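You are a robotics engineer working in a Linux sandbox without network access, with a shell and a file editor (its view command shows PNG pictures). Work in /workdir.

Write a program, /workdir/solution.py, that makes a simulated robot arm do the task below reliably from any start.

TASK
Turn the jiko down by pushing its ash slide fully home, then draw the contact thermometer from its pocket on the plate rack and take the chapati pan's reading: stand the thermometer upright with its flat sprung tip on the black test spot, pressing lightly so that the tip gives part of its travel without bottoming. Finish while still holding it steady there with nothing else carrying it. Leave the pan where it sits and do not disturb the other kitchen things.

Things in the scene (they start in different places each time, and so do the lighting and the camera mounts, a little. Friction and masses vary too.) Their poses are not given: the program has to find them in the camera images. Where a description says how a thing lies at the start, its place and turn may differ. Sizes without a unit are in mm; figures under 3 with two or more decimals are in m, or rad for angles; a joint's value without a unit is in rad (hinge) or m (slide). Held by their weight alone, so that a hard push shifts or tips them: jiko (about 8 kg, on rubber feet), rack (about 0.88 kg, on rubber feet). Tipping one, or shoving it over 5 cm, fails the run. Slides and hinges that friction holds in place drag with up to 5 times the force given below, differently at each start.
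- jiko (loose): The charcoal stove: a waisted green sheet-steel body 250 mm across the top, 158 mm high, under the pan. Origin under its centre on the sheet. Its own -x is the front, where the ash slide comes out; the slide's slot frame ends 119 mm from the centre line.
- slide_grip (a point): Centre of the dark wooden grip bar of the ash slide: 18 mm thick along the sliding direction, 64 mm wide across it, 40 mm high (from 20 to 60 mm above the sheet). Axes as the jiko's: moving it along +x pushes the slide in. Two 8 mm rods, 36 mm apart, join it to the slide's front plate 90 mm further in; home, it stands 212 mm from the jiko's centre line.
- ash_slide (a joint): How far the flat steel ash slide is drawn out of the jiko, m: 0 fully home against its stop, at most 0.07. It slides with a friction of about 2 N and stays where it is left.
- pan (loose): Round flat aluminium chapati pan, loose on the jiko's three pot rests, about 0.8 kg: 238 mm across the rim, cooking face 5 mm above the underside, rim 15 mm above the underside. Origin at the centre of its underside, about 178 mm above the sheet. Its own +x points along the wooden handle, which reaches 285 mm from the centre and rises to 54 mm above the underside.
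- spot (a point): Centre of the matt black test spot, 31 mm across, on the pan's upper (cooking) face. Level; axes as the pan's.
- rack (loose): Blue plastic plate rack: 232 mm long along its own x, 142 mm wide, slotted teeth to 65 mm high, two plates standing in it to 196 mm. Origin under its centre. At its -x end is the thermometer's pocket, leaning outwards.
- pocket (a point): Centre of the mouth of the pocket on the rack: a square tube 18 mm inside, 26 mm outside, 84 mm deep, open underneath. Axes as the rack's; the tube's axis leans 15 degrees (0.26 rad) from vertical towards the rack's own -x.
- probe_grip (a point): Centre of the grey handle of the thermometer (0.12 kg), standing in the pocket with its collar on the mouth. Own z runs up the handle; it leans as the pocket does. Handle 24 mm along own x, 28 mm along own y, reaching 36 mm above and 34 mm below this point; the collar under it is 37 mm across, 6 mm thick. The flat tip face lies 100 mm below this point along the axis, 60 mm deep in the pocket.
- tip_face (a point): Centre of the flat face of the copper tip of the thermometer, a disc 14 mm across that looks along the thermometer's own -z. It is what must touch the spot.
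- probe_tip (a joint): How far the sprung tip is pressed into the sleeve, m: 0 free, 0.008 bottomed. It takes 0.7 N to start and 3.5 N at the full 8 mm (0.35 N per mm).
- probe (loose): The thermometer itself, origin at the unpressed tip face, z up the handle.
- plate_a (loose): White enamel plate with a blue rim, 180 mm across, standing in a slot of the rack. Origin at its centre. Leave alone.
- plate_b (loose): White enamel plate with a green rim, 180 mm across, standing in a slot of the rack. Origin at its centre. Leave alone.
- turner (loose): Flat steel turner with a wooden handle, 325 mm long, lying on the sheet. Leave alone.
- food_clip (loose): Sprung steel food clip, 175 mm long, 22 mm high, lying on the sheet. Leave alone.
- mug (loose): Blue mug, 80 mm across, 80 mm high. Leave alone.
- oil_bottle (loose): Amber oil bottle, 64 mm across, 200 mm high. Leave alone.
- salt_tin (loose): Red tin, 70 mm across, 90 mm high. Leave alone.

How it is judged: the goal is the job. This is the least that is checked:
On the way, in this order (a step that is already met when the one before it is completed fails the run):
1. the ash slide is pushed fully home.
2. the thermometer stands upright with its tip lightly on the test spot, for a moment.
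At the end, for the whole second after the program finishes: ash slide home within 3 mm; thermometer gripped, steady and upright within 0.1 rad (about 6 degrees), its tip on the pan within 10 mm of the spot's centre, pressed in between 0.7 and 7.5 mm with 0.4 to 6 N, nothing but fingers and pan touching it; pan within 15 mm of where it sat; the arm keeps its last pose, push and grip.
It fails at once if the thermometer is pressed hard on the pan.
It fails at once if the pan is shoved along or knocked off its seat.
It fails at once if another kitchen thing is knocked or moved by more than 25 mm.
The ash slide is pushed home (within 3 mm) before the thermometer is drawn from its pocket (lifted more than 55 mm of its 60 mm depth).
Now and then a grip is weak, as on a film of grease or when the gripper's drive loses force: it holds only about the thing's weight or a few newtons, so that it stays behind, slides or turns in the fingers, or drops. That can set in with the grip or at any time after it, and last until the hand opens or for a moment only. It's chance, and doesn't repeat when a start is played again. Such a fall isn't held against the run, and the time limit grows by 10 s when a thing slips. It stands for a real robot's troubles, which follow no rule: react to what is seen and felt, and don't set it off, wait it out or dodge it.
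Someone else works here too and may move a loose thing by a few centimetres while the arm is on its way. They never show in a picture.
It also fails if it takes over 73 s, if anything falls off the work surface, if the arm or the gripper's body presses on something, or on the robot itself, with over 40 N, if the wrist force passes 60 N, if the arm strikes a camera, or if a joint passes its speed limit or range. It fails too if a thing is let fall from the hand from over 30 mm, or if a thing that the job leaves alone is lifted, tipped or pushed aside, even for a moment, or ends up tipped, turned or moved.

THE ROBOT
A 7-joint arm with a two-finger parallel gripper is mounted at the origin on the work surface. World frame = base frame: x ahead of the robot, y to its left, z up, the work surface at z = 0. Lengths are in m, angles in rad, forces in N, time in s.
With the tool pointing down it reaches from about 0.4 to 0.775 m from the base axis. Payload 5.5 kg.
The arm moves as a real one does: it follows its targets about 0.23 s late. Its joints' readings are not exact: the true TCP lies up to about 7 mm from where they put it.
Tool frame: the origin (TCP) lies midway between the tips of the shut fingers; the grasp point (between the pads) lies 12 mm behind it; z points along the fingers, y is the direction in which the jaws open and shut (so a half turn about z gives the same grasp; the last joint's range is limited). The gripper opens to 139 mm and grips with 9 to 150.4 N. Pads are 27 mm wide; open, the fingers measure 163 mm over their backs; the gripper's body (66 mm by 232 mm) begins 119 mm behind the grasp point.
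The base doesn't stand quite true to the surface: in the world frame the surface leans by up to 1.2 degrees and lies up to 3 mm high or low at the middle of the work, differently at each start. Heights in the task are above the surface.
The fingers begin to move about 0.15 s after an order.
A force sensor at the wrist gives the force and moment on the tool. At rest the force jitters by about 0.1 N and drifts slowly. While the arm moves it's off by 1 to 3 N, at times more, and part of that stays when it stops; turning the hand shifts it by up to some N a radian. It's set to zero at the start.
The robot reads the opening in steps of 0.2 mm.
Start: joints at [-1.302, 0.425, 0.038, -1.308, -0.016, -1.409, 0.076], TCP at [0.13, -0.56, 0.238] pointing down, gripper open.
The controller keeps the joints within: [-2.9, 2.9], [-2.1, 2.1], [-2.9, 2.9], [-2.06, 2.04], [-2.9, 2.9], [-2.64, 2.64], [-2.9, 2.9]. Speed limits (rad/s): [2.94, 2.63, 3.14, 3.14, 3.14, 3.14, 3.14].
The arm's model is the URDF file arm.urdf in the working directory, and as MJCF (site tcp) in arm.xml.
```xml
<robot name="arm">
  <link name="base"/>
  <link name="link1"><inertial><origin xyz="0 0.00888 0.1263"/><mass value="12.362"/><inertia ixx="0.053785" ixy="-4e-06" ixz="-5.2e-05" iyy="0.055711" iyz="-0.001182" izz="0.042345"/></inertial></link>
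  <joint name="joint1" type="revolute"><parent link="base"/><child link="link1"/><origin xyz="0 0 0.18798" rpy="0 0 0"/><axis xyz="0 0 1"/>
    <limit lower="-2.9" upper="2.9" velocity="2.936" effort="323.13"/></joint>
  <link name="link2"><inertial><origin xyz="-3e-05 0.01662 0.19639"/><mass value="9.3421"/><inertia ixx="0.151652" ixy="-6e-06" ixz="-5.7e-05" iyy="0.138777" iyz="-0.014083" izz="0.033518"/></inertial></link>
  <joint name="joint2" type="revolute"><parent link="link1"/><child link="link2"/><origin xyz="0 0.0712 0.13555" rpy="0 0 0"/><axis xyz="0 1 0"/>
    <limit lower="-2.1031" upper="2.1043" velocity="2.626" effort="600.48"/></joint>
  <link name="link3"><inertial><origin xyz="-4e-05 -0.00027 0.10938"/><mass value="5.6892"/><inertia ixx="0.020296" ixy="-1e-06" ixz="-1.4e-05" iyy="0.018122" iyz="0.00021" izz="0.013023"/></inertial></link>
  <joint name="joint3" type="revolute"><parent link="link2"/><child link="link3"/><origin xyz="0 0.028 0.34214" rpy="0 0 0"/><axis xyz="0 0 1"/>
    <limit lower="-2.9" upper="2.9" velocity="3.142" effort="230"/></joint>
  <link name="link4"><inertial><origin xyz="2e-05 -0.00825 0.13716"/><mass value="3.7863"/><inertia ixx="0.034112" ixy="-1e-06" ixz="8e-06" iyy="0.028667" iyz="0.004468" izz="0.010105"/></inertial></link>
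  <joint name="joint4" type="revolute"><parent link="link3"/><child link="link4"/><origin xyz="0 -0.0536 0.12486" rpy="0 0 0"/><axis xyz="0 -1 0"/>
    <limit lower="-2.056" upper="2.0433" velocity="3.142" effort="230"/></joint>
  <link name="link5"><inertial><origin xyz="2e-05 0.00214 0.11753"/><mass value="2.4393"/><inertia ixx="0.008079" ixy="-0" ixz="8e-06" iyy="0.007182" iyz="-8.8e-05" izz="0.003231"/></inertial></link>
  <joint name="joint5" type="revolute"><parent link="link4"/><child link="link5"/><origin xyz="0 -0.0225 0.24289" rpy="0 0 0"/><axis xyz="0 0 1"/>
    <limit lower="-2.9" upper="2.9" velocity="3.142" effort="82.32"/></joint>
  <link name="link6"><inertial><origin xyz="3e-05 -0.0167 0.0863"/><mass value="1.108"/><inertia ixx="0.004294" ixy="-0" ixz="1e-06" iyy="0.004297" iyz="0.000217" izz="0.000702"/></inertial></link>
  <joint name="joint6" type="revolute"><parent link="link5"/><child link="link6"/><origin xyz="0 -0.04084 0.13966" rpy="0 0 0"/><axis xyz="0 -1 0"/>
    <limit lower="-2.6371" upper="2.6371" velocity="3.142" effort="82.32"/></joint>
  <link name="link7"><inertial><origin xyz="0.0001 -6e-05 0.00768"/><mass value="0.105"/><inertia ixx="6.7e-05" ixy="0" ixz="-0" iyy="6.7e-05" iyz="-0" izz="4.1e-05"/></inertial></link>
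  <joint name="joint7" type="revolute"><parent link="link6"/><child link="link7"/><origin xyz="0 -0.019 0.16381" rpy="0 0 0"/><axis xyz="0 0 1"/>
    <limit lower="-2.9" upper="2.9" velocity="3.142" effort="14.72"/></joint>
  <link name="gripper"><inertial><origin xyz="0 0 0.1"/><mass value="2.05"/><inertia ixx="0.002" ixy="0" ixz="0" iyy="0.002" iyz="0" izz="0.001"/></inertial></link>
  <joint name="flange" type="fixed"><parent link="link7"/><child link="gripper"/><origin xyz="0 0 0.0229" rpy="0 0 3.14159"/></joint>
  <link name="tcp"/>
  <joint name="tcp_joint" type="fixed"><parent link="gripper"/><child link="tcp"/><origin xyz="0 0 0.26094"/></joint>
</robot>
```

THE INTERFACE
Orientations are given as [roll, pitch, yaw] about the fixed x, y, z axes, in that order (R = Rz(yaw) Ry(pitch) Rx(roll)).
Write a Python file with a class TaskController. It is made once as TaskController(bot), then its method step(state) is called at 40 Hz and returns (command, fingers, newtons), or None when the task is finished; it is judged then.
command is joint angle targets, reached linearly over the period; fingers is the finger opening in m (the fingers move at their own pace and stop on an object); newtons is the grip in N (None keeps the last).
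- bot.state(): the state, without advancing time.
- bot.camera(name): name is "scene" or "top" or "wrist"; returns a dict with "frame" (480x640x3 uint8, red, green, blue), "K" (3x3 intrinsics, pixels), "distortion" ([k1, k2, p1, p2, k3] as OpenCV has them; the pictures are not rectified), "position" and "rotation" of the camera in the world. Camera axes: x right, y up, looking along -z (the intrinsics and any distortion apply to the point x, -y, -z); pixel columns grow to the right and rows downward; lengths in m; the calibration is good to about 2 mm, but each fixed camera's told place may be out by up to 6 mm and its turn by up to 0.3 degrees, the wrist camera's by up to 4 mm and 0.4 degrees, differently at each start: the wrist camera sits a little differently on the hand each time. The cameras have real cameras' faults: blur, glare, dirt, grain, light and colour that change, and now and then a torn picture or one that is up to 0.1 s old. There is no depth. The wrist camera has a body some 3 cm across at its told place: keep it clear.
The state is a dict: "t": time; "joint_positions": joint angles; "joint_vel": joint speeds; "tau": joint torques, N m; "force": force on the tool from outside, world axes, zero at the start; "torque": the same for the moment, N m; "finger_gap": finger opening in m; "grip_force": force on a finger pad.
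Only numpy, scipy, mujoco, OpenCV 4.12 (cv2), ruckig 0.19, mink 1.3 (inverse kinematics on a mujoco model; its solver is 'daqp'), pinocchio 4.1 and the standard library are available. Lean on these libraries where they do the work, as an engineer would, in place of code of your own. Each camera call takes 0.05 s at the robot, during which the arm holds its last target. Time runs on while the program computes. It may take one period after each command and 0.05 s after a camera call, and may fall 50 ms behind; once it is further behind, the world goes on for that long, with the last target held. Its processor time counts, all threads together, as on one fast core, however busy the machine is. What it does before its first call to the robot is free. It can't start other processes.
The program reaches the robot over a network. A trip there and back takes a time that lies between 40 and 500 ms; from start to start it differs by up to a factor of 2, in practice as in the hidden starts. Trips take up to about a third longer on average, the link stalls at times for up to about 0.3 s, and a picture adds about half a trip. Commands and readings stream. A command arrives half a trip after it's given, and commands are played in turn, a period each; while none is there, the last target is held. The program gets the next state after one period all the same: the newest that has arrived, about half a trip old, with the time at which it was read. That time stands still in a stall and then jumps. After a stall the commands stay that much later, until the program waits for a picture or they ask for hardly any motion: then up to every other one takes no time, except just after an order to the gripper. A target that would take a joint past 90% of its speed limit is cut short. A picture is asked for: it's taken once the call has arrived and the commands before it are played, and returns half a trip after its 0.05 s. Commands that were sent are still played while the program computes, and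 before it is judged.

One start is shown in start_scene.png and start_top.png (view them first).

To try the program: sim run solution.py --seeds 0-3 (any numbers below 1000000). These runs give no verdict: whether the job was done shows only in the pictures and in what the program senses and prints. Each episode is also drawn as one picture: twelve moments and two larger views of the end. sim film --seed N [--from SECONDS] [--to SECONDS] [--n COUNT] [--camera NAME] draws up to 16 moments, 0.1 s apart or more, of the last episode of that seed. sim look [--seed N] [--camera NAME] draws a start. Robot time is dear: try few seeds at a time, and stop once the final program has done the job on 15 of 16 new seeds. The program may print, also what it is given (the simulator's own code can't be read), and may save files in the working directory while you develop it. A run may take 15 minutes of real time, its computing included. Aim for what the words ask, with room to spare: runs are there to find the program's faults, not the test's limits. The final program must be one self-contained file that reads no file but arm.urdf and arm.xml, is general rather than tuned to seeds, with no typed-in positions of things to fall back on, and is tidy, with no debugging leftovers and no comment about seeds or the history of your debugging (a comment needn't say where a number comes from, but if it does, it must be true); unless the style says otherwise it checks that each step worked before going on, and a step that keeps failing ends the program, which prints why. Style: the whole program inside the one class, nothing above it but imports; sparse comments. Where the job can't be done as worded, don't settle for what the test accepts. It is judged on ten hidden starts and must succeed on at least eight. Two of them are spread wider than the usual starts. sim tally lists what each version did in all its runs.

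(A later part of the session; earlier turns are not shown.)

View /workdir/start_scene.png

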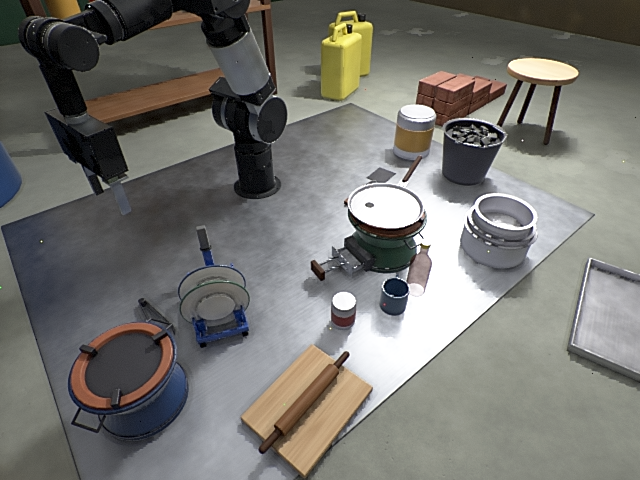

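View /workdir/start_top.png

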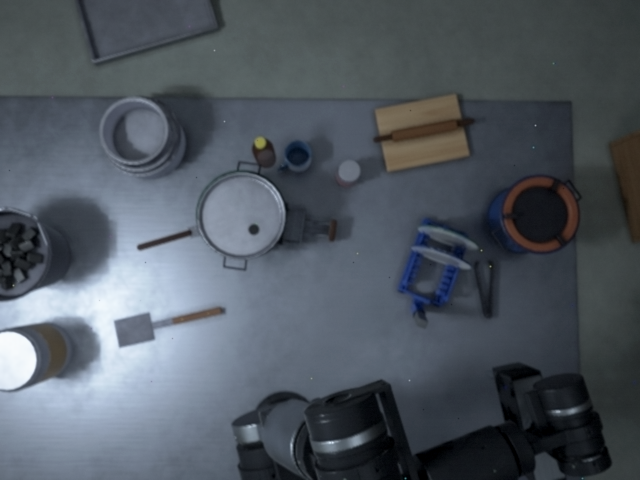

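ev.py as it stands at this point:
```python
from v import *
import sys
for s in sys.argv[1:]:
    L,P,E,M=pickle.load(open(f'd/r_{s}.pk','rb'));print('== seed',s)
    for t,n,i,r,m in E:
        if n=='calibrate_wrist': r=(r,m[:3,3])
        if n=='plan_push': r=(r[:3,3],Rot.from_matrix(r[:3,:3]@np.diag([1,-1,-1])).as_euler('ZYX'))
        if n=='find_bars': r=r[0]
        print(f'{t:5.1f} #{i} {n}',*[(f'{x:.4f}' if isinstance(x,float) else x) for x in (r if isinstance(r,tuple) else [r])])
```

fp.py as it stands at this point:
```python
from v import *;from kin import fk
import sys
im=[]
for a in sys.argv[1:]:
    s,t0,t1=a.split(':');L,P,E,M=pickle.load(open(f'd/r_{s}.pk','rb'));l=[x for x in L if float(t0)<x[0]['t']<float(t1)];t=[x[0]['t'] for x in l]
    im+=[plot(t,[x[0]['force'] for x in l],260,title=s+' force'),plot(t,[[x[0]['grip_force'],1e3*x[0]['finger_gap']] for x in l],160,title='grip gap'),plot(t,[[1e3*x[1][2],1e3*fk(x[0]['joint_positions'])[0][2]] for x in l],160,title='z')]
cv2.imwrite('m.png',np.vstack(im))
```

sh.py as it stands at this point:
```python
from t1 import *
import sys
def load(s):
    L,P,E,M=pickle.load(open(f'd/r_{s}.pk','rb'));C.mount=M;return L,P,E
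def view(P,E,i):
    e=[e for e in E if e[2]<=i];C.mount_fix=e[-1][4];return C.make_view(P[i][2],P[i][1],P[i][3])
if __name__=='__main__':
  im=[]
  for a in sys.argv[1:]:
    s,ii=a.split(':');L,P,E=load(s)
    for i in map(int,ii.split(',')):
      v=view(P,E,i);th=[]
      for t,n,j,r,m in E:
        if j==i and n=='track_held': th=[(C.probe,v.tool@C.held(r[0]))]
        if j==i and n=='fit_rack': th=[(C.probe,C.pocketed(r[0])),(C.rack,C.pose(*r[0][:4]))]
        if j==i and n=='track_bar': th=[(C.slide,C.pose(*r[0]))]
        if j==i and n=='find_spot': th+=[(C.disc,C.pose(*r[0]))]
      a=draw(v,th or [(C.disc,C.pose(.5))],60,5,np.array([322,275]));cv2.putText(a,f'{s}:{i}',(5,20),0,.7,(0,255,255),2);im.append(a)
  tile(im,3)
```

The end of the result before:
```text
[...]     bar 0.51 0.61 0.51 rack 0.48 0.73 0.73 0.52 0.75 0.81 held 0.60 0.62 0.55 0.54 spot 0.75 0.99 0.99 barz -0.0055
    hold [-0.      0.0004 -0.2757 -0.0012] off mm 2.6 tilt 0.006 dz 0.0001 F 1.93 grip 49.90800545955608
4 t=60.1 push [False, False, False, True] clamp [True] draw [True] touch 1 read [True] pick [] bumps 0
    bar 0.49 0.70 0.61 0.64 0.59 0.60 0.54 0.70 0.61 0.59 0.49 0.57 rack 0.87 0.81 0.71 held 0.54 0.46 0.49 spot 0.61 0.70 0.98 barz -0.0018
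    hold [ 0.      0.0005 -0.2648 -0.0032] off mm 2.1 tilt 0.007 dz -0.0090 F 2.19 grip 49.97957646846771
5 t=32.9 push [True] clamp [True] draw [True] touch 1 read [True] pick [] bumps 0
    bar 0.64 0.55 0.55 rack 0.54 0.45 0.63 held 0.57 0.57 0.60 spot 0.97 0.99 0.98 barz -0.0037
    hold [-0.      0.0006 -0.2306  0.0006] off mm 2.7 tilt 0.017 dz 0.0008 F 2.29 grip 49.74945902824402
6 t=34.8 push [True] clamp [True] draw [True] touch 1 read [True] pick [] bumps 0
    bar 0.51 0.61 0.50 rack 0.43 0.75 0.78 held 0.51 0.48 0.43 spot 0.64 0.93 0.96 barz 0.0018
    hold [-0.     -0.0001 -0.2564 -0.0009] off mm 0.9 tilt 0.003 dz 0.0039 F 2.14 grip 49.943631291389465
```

```bash
cd /workdir; python3 ev.py 3 | sed -n 14,45p;  python3 ev.py 4 | head -45; python3 fp.py 3:20:28 4:8:42; cp m.png f.png; python3 sh.py 3:9,10,13
```

View /workdir/f.png

```text
  8.9 #4 feel_to True
  9.2 #5 track_bar [ 0.5914 -0.0509 -0.0055  1.4931] 0.5077
 13.2 #5 push_slide True
 14.2 #5 close_slide None
 17.4 #6 calibrate_wrist 0.6157 [ 0.0003  0.0002 -0.001 ]
 17.4 #6 fit_rack [ 0.3877 -0.2835 -0.0025 -0.6601  0.003   0.0111] 0.4781
 17.4 #6 track_rack [ 0.3877 -0.2835 -0.0025 -0.6601  0.003   0.0111] 0.4781
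 17.4 #6 fit_rack [ 0.3882 -0.2832 -0.0019 -0.6659  0.0027  0.0125] 0.4873
 18.9 #7 calibrate_wrist 0.6108 [ 0.0003  0.0002 -0.0011]
 18.9 #7 fit_rack [ 0.387  -0.2822 -0.0096 -0.6236 -0.0004  0.0205] 0.7313
 18.9 #7 track_rack [ 0.387  -0.2822 -0.0096 -0.6236 -0.0004  0.0205] 0.7313
 18.9 #7 fit_rack [ 0.3871 -0.2816 -0.0103 -0.6263  0.0002  0.0261] 0.7213
 20.3 #7 feel_to True
 20.6 #8 calibrate_wrist 0.5795 [ 0.0003 -0.0002 -0.0009]
 20.6 #8 fit_rack [ 0.3853 -0.2819 -0.016  -0.6445 -0.0014  0.0198] 0.7315
 20.6 #8 track_rack [ 0.3853 -0.2819 -0.016  -0.6445 -0.0014  0.0198] 0.7315
 20.6 #8 fit_rack [ 0.3854 -0.2812 -0.0174 -0.6457 -0.006   0.0247] 0.6319
 22.6 #8 clamp True
 23.6 #8 feel_to False
 23.9 #9 track_held [ 0.0001  0.0006 -0.2662 -0.0005] 0.6046
 23.9 #9 check_hold 0.0008
 24.0 #9 feel_to True
 24.8 #9 draw_probe False
 26.9 #10 calibrate_wrist 0.5846 [ 0.0003 -0.0001 -0.0009]
 26.9 #10 fit_rack [ 0.3873 -0.2821 -0.0036 -0.6651  0.0016  0.0164] 0.5214
 26.9 #10 track_rack [ 0.3873 -0.2821 -0.0036 -0.6651  0.0016  0.0164] 0.5214
 26.9 #10 fit_rack [ 0.3876 -0.2823 -0.0021 -0.6681  0.0025  0.015 ] 0.5163
 28.4 #11 calibrate_wrist 0.5759 [ 0.0003 -0.0002 -0.0008]
 28.4 #11 fit_rack [ 0.3866 -0.2816 -0.0098 -0.6254  0.0023  0.0207] 0.7527
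 28.4 #11 track_rack [ 0.3866 -0.2816 -0.0098 -0.6254  0.0023  0.0207] 0.7527
 28.4 #11 fit_rack [ 0.3867 -0.2811 -0.011  -0.6272 -0.0007  0.0264] 0.7523
 29.8 #11 feel_to True
== seed 4
  0.2 #0 calibrate_wrist 0.6798 [-0.0004 -0.0006  0.0004]
  0.7 #2 find_pan [0.6776 0.1494 0.1853] 0.94259953
  0.7 #2 find_rack [ 0.4124 -0.196   0.     -0.4936] 0.9427947
  0.7 #2 find_bottle [0.832 0.01  0.2  ]
  0.7 #2 fit_spot [0.633  0.1642 0.1812] 0.6069
  0.7 #2 find_spot [0.633  0.1642 0.1812] 0.6069
  0.7 #2 find_bars [ 0.7801 -0.0809  0.      1.9897]
  4.5 #3 track_bar [ 0.6174 -0.1108 -0.0025  1.3369] 0.4912
  4.5 #3 track_pan [0.6775 0.1586 0.1805]
  4.5 #3 plan_push [-0.034  0.     0.036] [0.   0.16 0.  ]
  6.7 #3 feel_to True
  6.9 #4 track_bar [ 0.6167 -0.1124 -0.0052  1.3656] 0.7033
  8.2 #4 feel_to True
  8.5 #5 track_bar [ 0.6171 -0.1132 -0.0048  1.3697] 0.6147
 12.7 #5 push_slide False
 15.2 #6 track_bar [ 0.6295 -0.0538 -0.0037  1.3624] 0.6357
 15.2 #6 track_pan [0.6746 0.1594 0.1793]
 15.2 #6 plan_push [-0.034  0.     0.036] [0.   0.16 0.  ]
 17.3 #6 feel_to True
 17.6 #7 track_bar [ 0.6292 -0.0549 -0.0026  1.3702] 0.5943
 18.9 #7 feel_to True
 19.1 #8 track_bar [ 0.6294 -0.0558 -0.0025  1.3696] 0.6022
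 21.1 #8 push_slide False
 23.7 #9 track_bar [ 0.6304 -0.0567 -0.0074  1.3806] 0.5429
 23.7 #9 track_pan [0.6759 0.1586 0.1756]
 23.7 #9 plan_push [-0.034  0.     0.036] [0.   0.16 0.  ]
 25.9 #9 feel_to True
 26.2 #10 track_bar [ 0.6286 -0.0571 -0.0085  1.3715] 0.7032
 27.5 #10 feel_to True
 27.8 #11 track_bar [ 0.629  -0.0572 -0.0059  1.3712] 0.6058
 29.9 #11 push_slide False
 32.4 #12 track_bar [ 0.6307 -0.0557 -0.0081  1.3785] 0.5879
 32.4 #12 track_pan [0.6759 0.1555 0.1749]
 32.4 #12 plan_push [-0.034  0.     0.036] [0.   0.16 0.  ]
 34.7 #12 feel_to True
 34.9 #13 track_bar [ 0.6381 -0.0564 -0.0023  1.3774] 0.4930
 36.1 #13 feel_to True
 36.4 #14 track_bar [ 0.6296 -0.0561 -0.0018  1.3725] 0.5748
 38.5 #14 push_slide True
 39.6 #14 close_slide None
 42.3 #15 calibrate_wrist 0.5955 [-0.0001 -0.001   0.0014]
 42.3 #15 fit_rack [ 0.4161 -0.1852 -0.0072 -0.4637  0.0037  0.0044] 0.8652
 42.3 #15 track_rack [ 0.4161 -0.1852 -0.0072 -0.4637  0.0037  0.0044] 0.8652
 42.3 #15 fit_rack [ 0.4162 -0.1853 -0.0072 -0.4638  0.0032  0.0042] 0.8679
```

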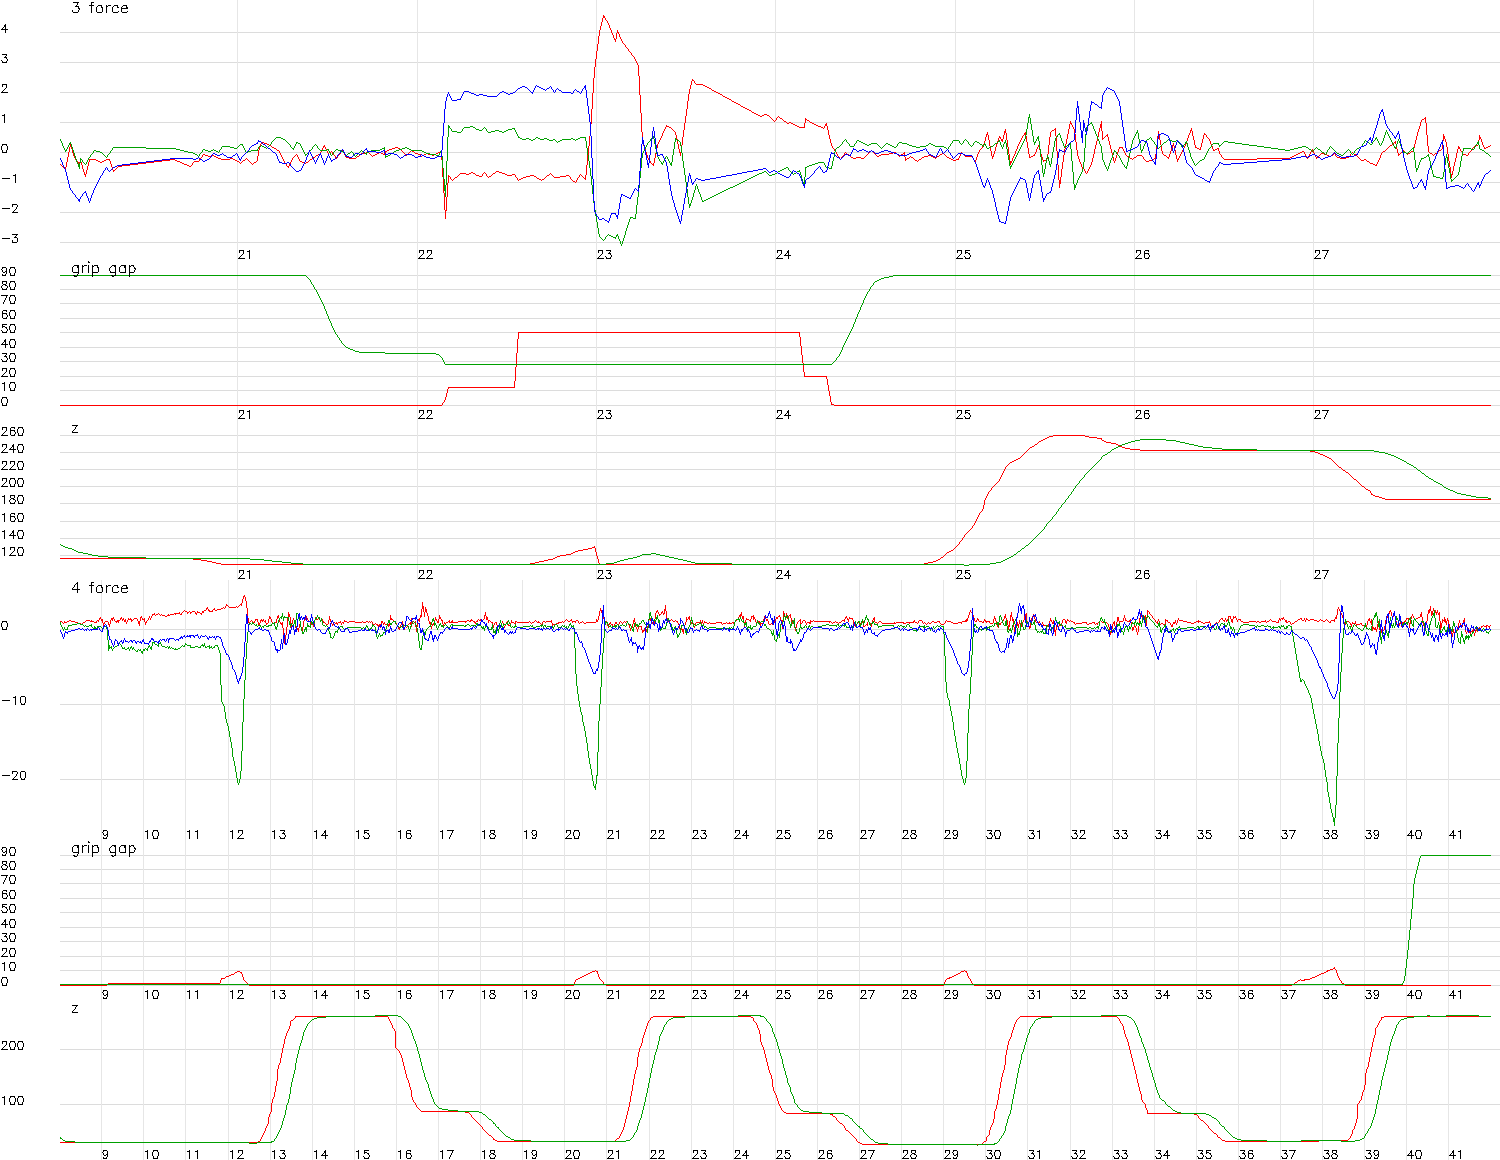

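```bash
cd /workdir; python3 -c "
from sh import *
im=[];z=[]
for s in [0,1,2,3,4,5,6,8,11]:
  L,P,E=load(s);t0=[e[0] for e in E if e[1]=='clamp'][-1];l=[x for x in L if t0-1.5<x[0]['t']<t0+3.5];R=C.pose(*l[0][1])[:3,:3]
  im.append(plot([x[0]['t'] for x in l],[x[0]['force']@R for x in l],200,900,str(s)))
  e=[e for e in E if e[1]=='fit_rack'][-1];v=view(P,E,e[2]);x=e[3][0];print(s,x)
  if s in (1,3,5):
   for j in (2,0):
    v=view(P,E,e[2]-j);z.append(draw(v,[(C.probe_top,C.pocketed(x)),(C.rack,C.pose(*x[:4]))],160,2,np.array([320,170])))
tile(im,2);tile(z[::2]+z[1::2],3,'z.png')"
```

View /workdir/m.png

View /workdir/z.png

```text
0 [ 0.3741 -0.3393 -0.0034 -0.0525  0.0116  0.022 ]
1 [ 0.4328 -0.2292 -0.0028 -0.4101 -0.0022  0.0056]
2 [ 0.3826 -0.3231 -0.0085 -0.4031  0.0117  0.0212]
3 [ 0.3867 -0.282  -0.0095 -0.6258 -0.0011  0.0285]
4 [ 0.4139 -0.1849 -0.0116 -0.4925  0.0031  0.0016]
5 [ 0.4764 -0.2072 -0.008  -0.7344  0.011   0.0081]
6 [ 0.4537 -0.1809 -0.0001 -0.9524 -0.0073 -0.0019]
8 [ 0.403  -0.2472 -0.0022 -0.68    0.0022  0.0026]
11 [ 0.4811 -0.3096 -0.0092 -0.3515  0.007   0.0027]
```

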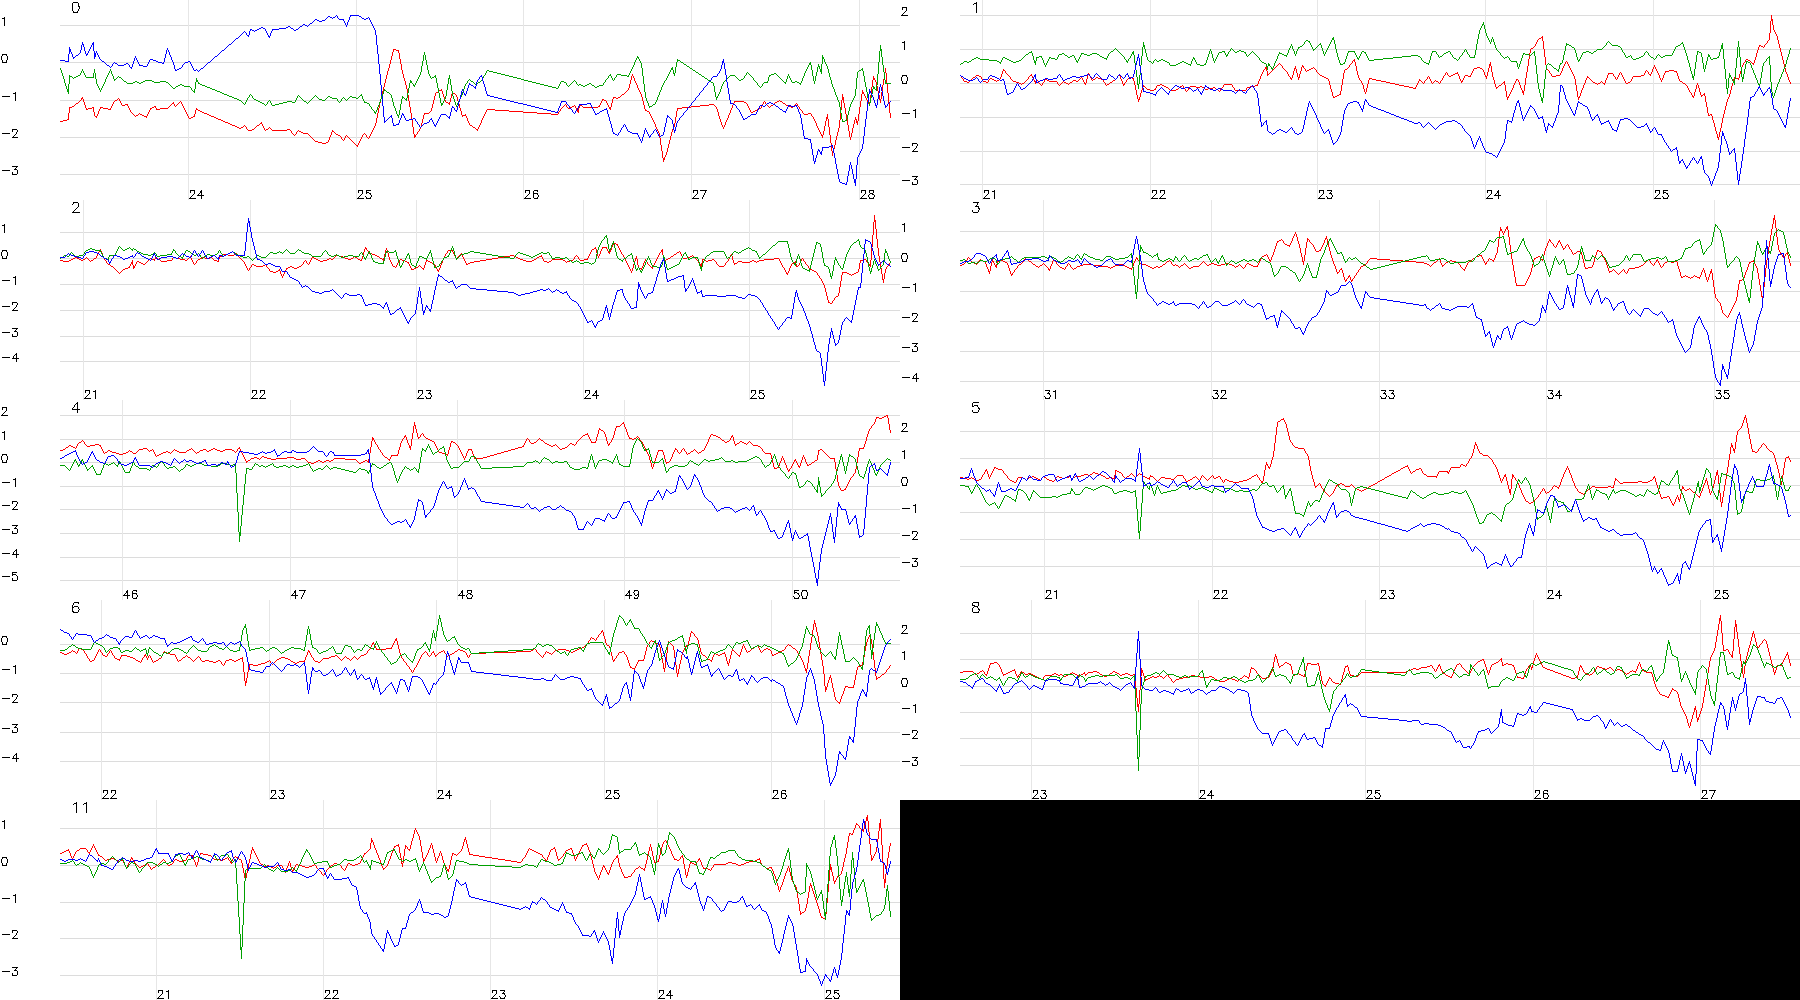

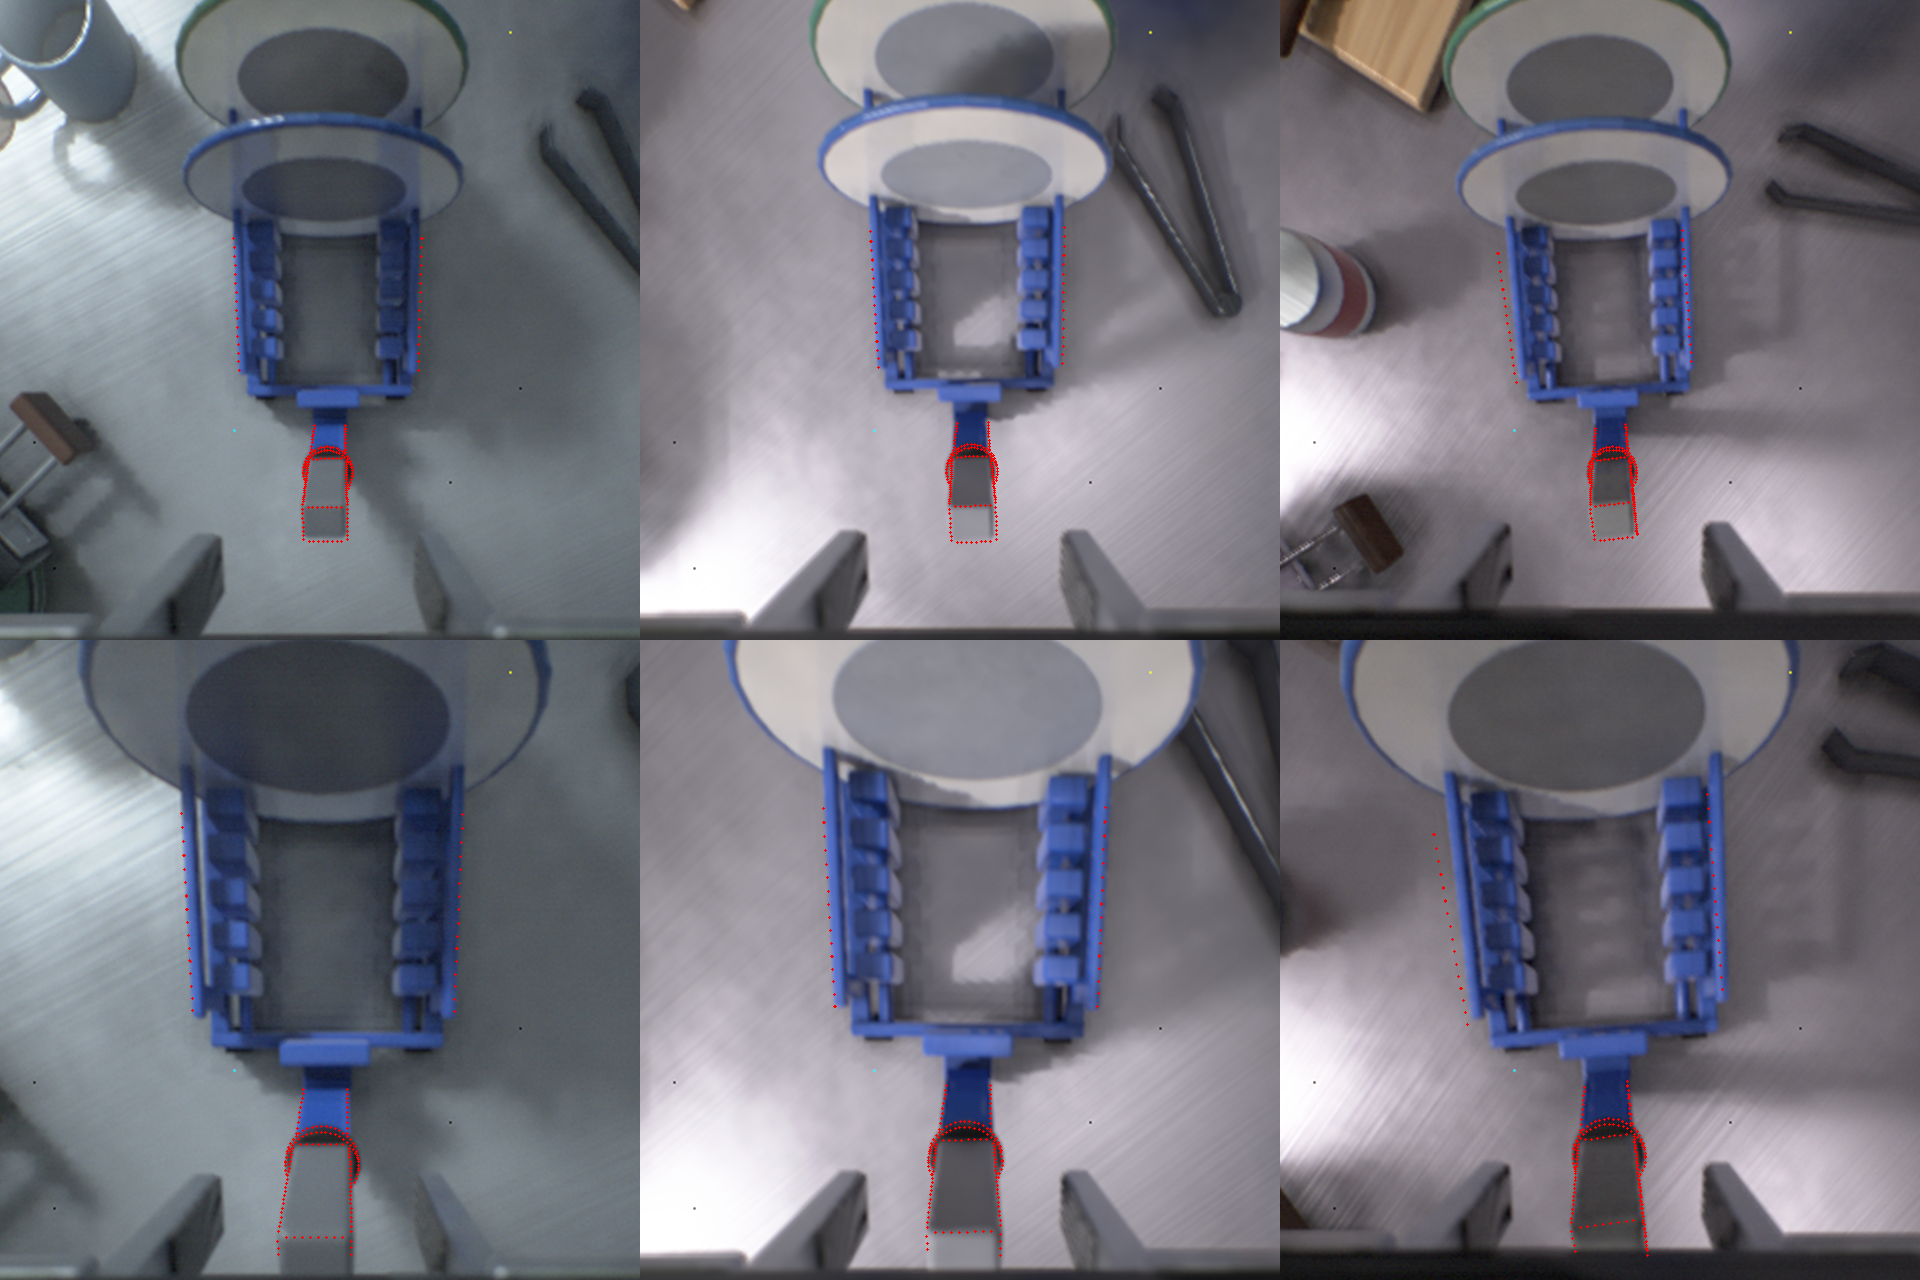

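```bash
cd /workdir; cat > t5.py <<'E'
from sh import *
at=C.pose
def line(h,ax):
    s=C.shape([(tuple(h if i==ax else 1e-4 for i in range(3)),at())],.005);s.points,s.tangents,s.radii=[a[::4] for a in (s.points,s.tangents,s.radii)];return s
eb=line(.02,1);bl=line(.022,1);rl=line(.045,0);tube=C.shape([((0.013, 0.013, 0.03), C.mouth @ at(z=-0.03))]);k=abs(tube.tangents[:,1])<.5;tube.points,tube.tangents,tube.radii=tube.points[k],tube.tangents[k],tube.radii[k]
def place(v,x):
    T=at(*x[:4]);g=x[6:]
    return [(C.probe_top,C.pocketed(x[:6])),(tube,T)]+[(eb,T@at(g[0],y,.04)) for y in(-.046,.046)]+[(eb,T@at(g[1],y,.04)) for y in(-.015,.015)]+[(bl,T@at(g[2],0,.073))]+[(rl,T@at(.115,y*g[3],.07)) for y in (-1,1)]
im=[]
for s in [0,1,2,3,4,6,8,11]:
  L,P,E=load(s);e=[e for e in E if e[1]=='fit_rack'][-1];V=[view(P,E,e[2]-j) for j in (2,1,0)];x=np.r_[e[3][0],.047,.056,.04,.0705]
  x,q=C.fit(V,place,x,np.r_[.01,.01,.01,.1,.02,.02,[.005]*4],(4,3,2));print(s,x,q);im.append(draw(V[2],place(V[2],x),110,3,np.array([320,220])))
tile(im[:6],3)
E
python3 t5.py
```

View /workdir/m.png

```text
0 [ 0.3738 -0.3389 -0.0045 -0.0531  0.0181  0.0303  0.05    0.0562  0.0385  0.0706] 0.7151325941085815
1 [ 0.4332 -0.2294 -0.001  -0.4068 -0.0027  0.0067  0.0459  0.0578  0.0425  0.0698] 0.7529339790344238
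2 [ 0.3824 -0.3228 -0.0092 -0.4031  0.0227  0.0256  0.0476  0.0546  0.0371  0.0705] 0.7418902516365051
3 [ 0.3866 -0.2812 -0.0116 -0.6287 -0.0025  0.0414  0.05    0.0549  0.039   0.0707] 0.6829296350479126
4 [ 0.4151 -0.1858 -0.0015 -0.4864  0.0196  0.0062  0.0465  0.0527  0.0428  0.0674] 0.7533674240112305
6 [ 0.4538 -0.1809 -0.0004 -0.9503 -0.0114 -0.004   0.0485  0.0568  0.0419  0.0704] 0.688414990901947
8 [ 0.4032 -0.2475 -0.0004 -0.6781  0.0055  0.0029  0.0469  0.0579  0.0425  0.07  ] 0.7982780337333679
11 [ 0.4809 -0.3094 -0.0107 -0.3502  0.0103  0.0032  0.0486  0.0549  0.0373  0.0707] 0.750436007976532
```

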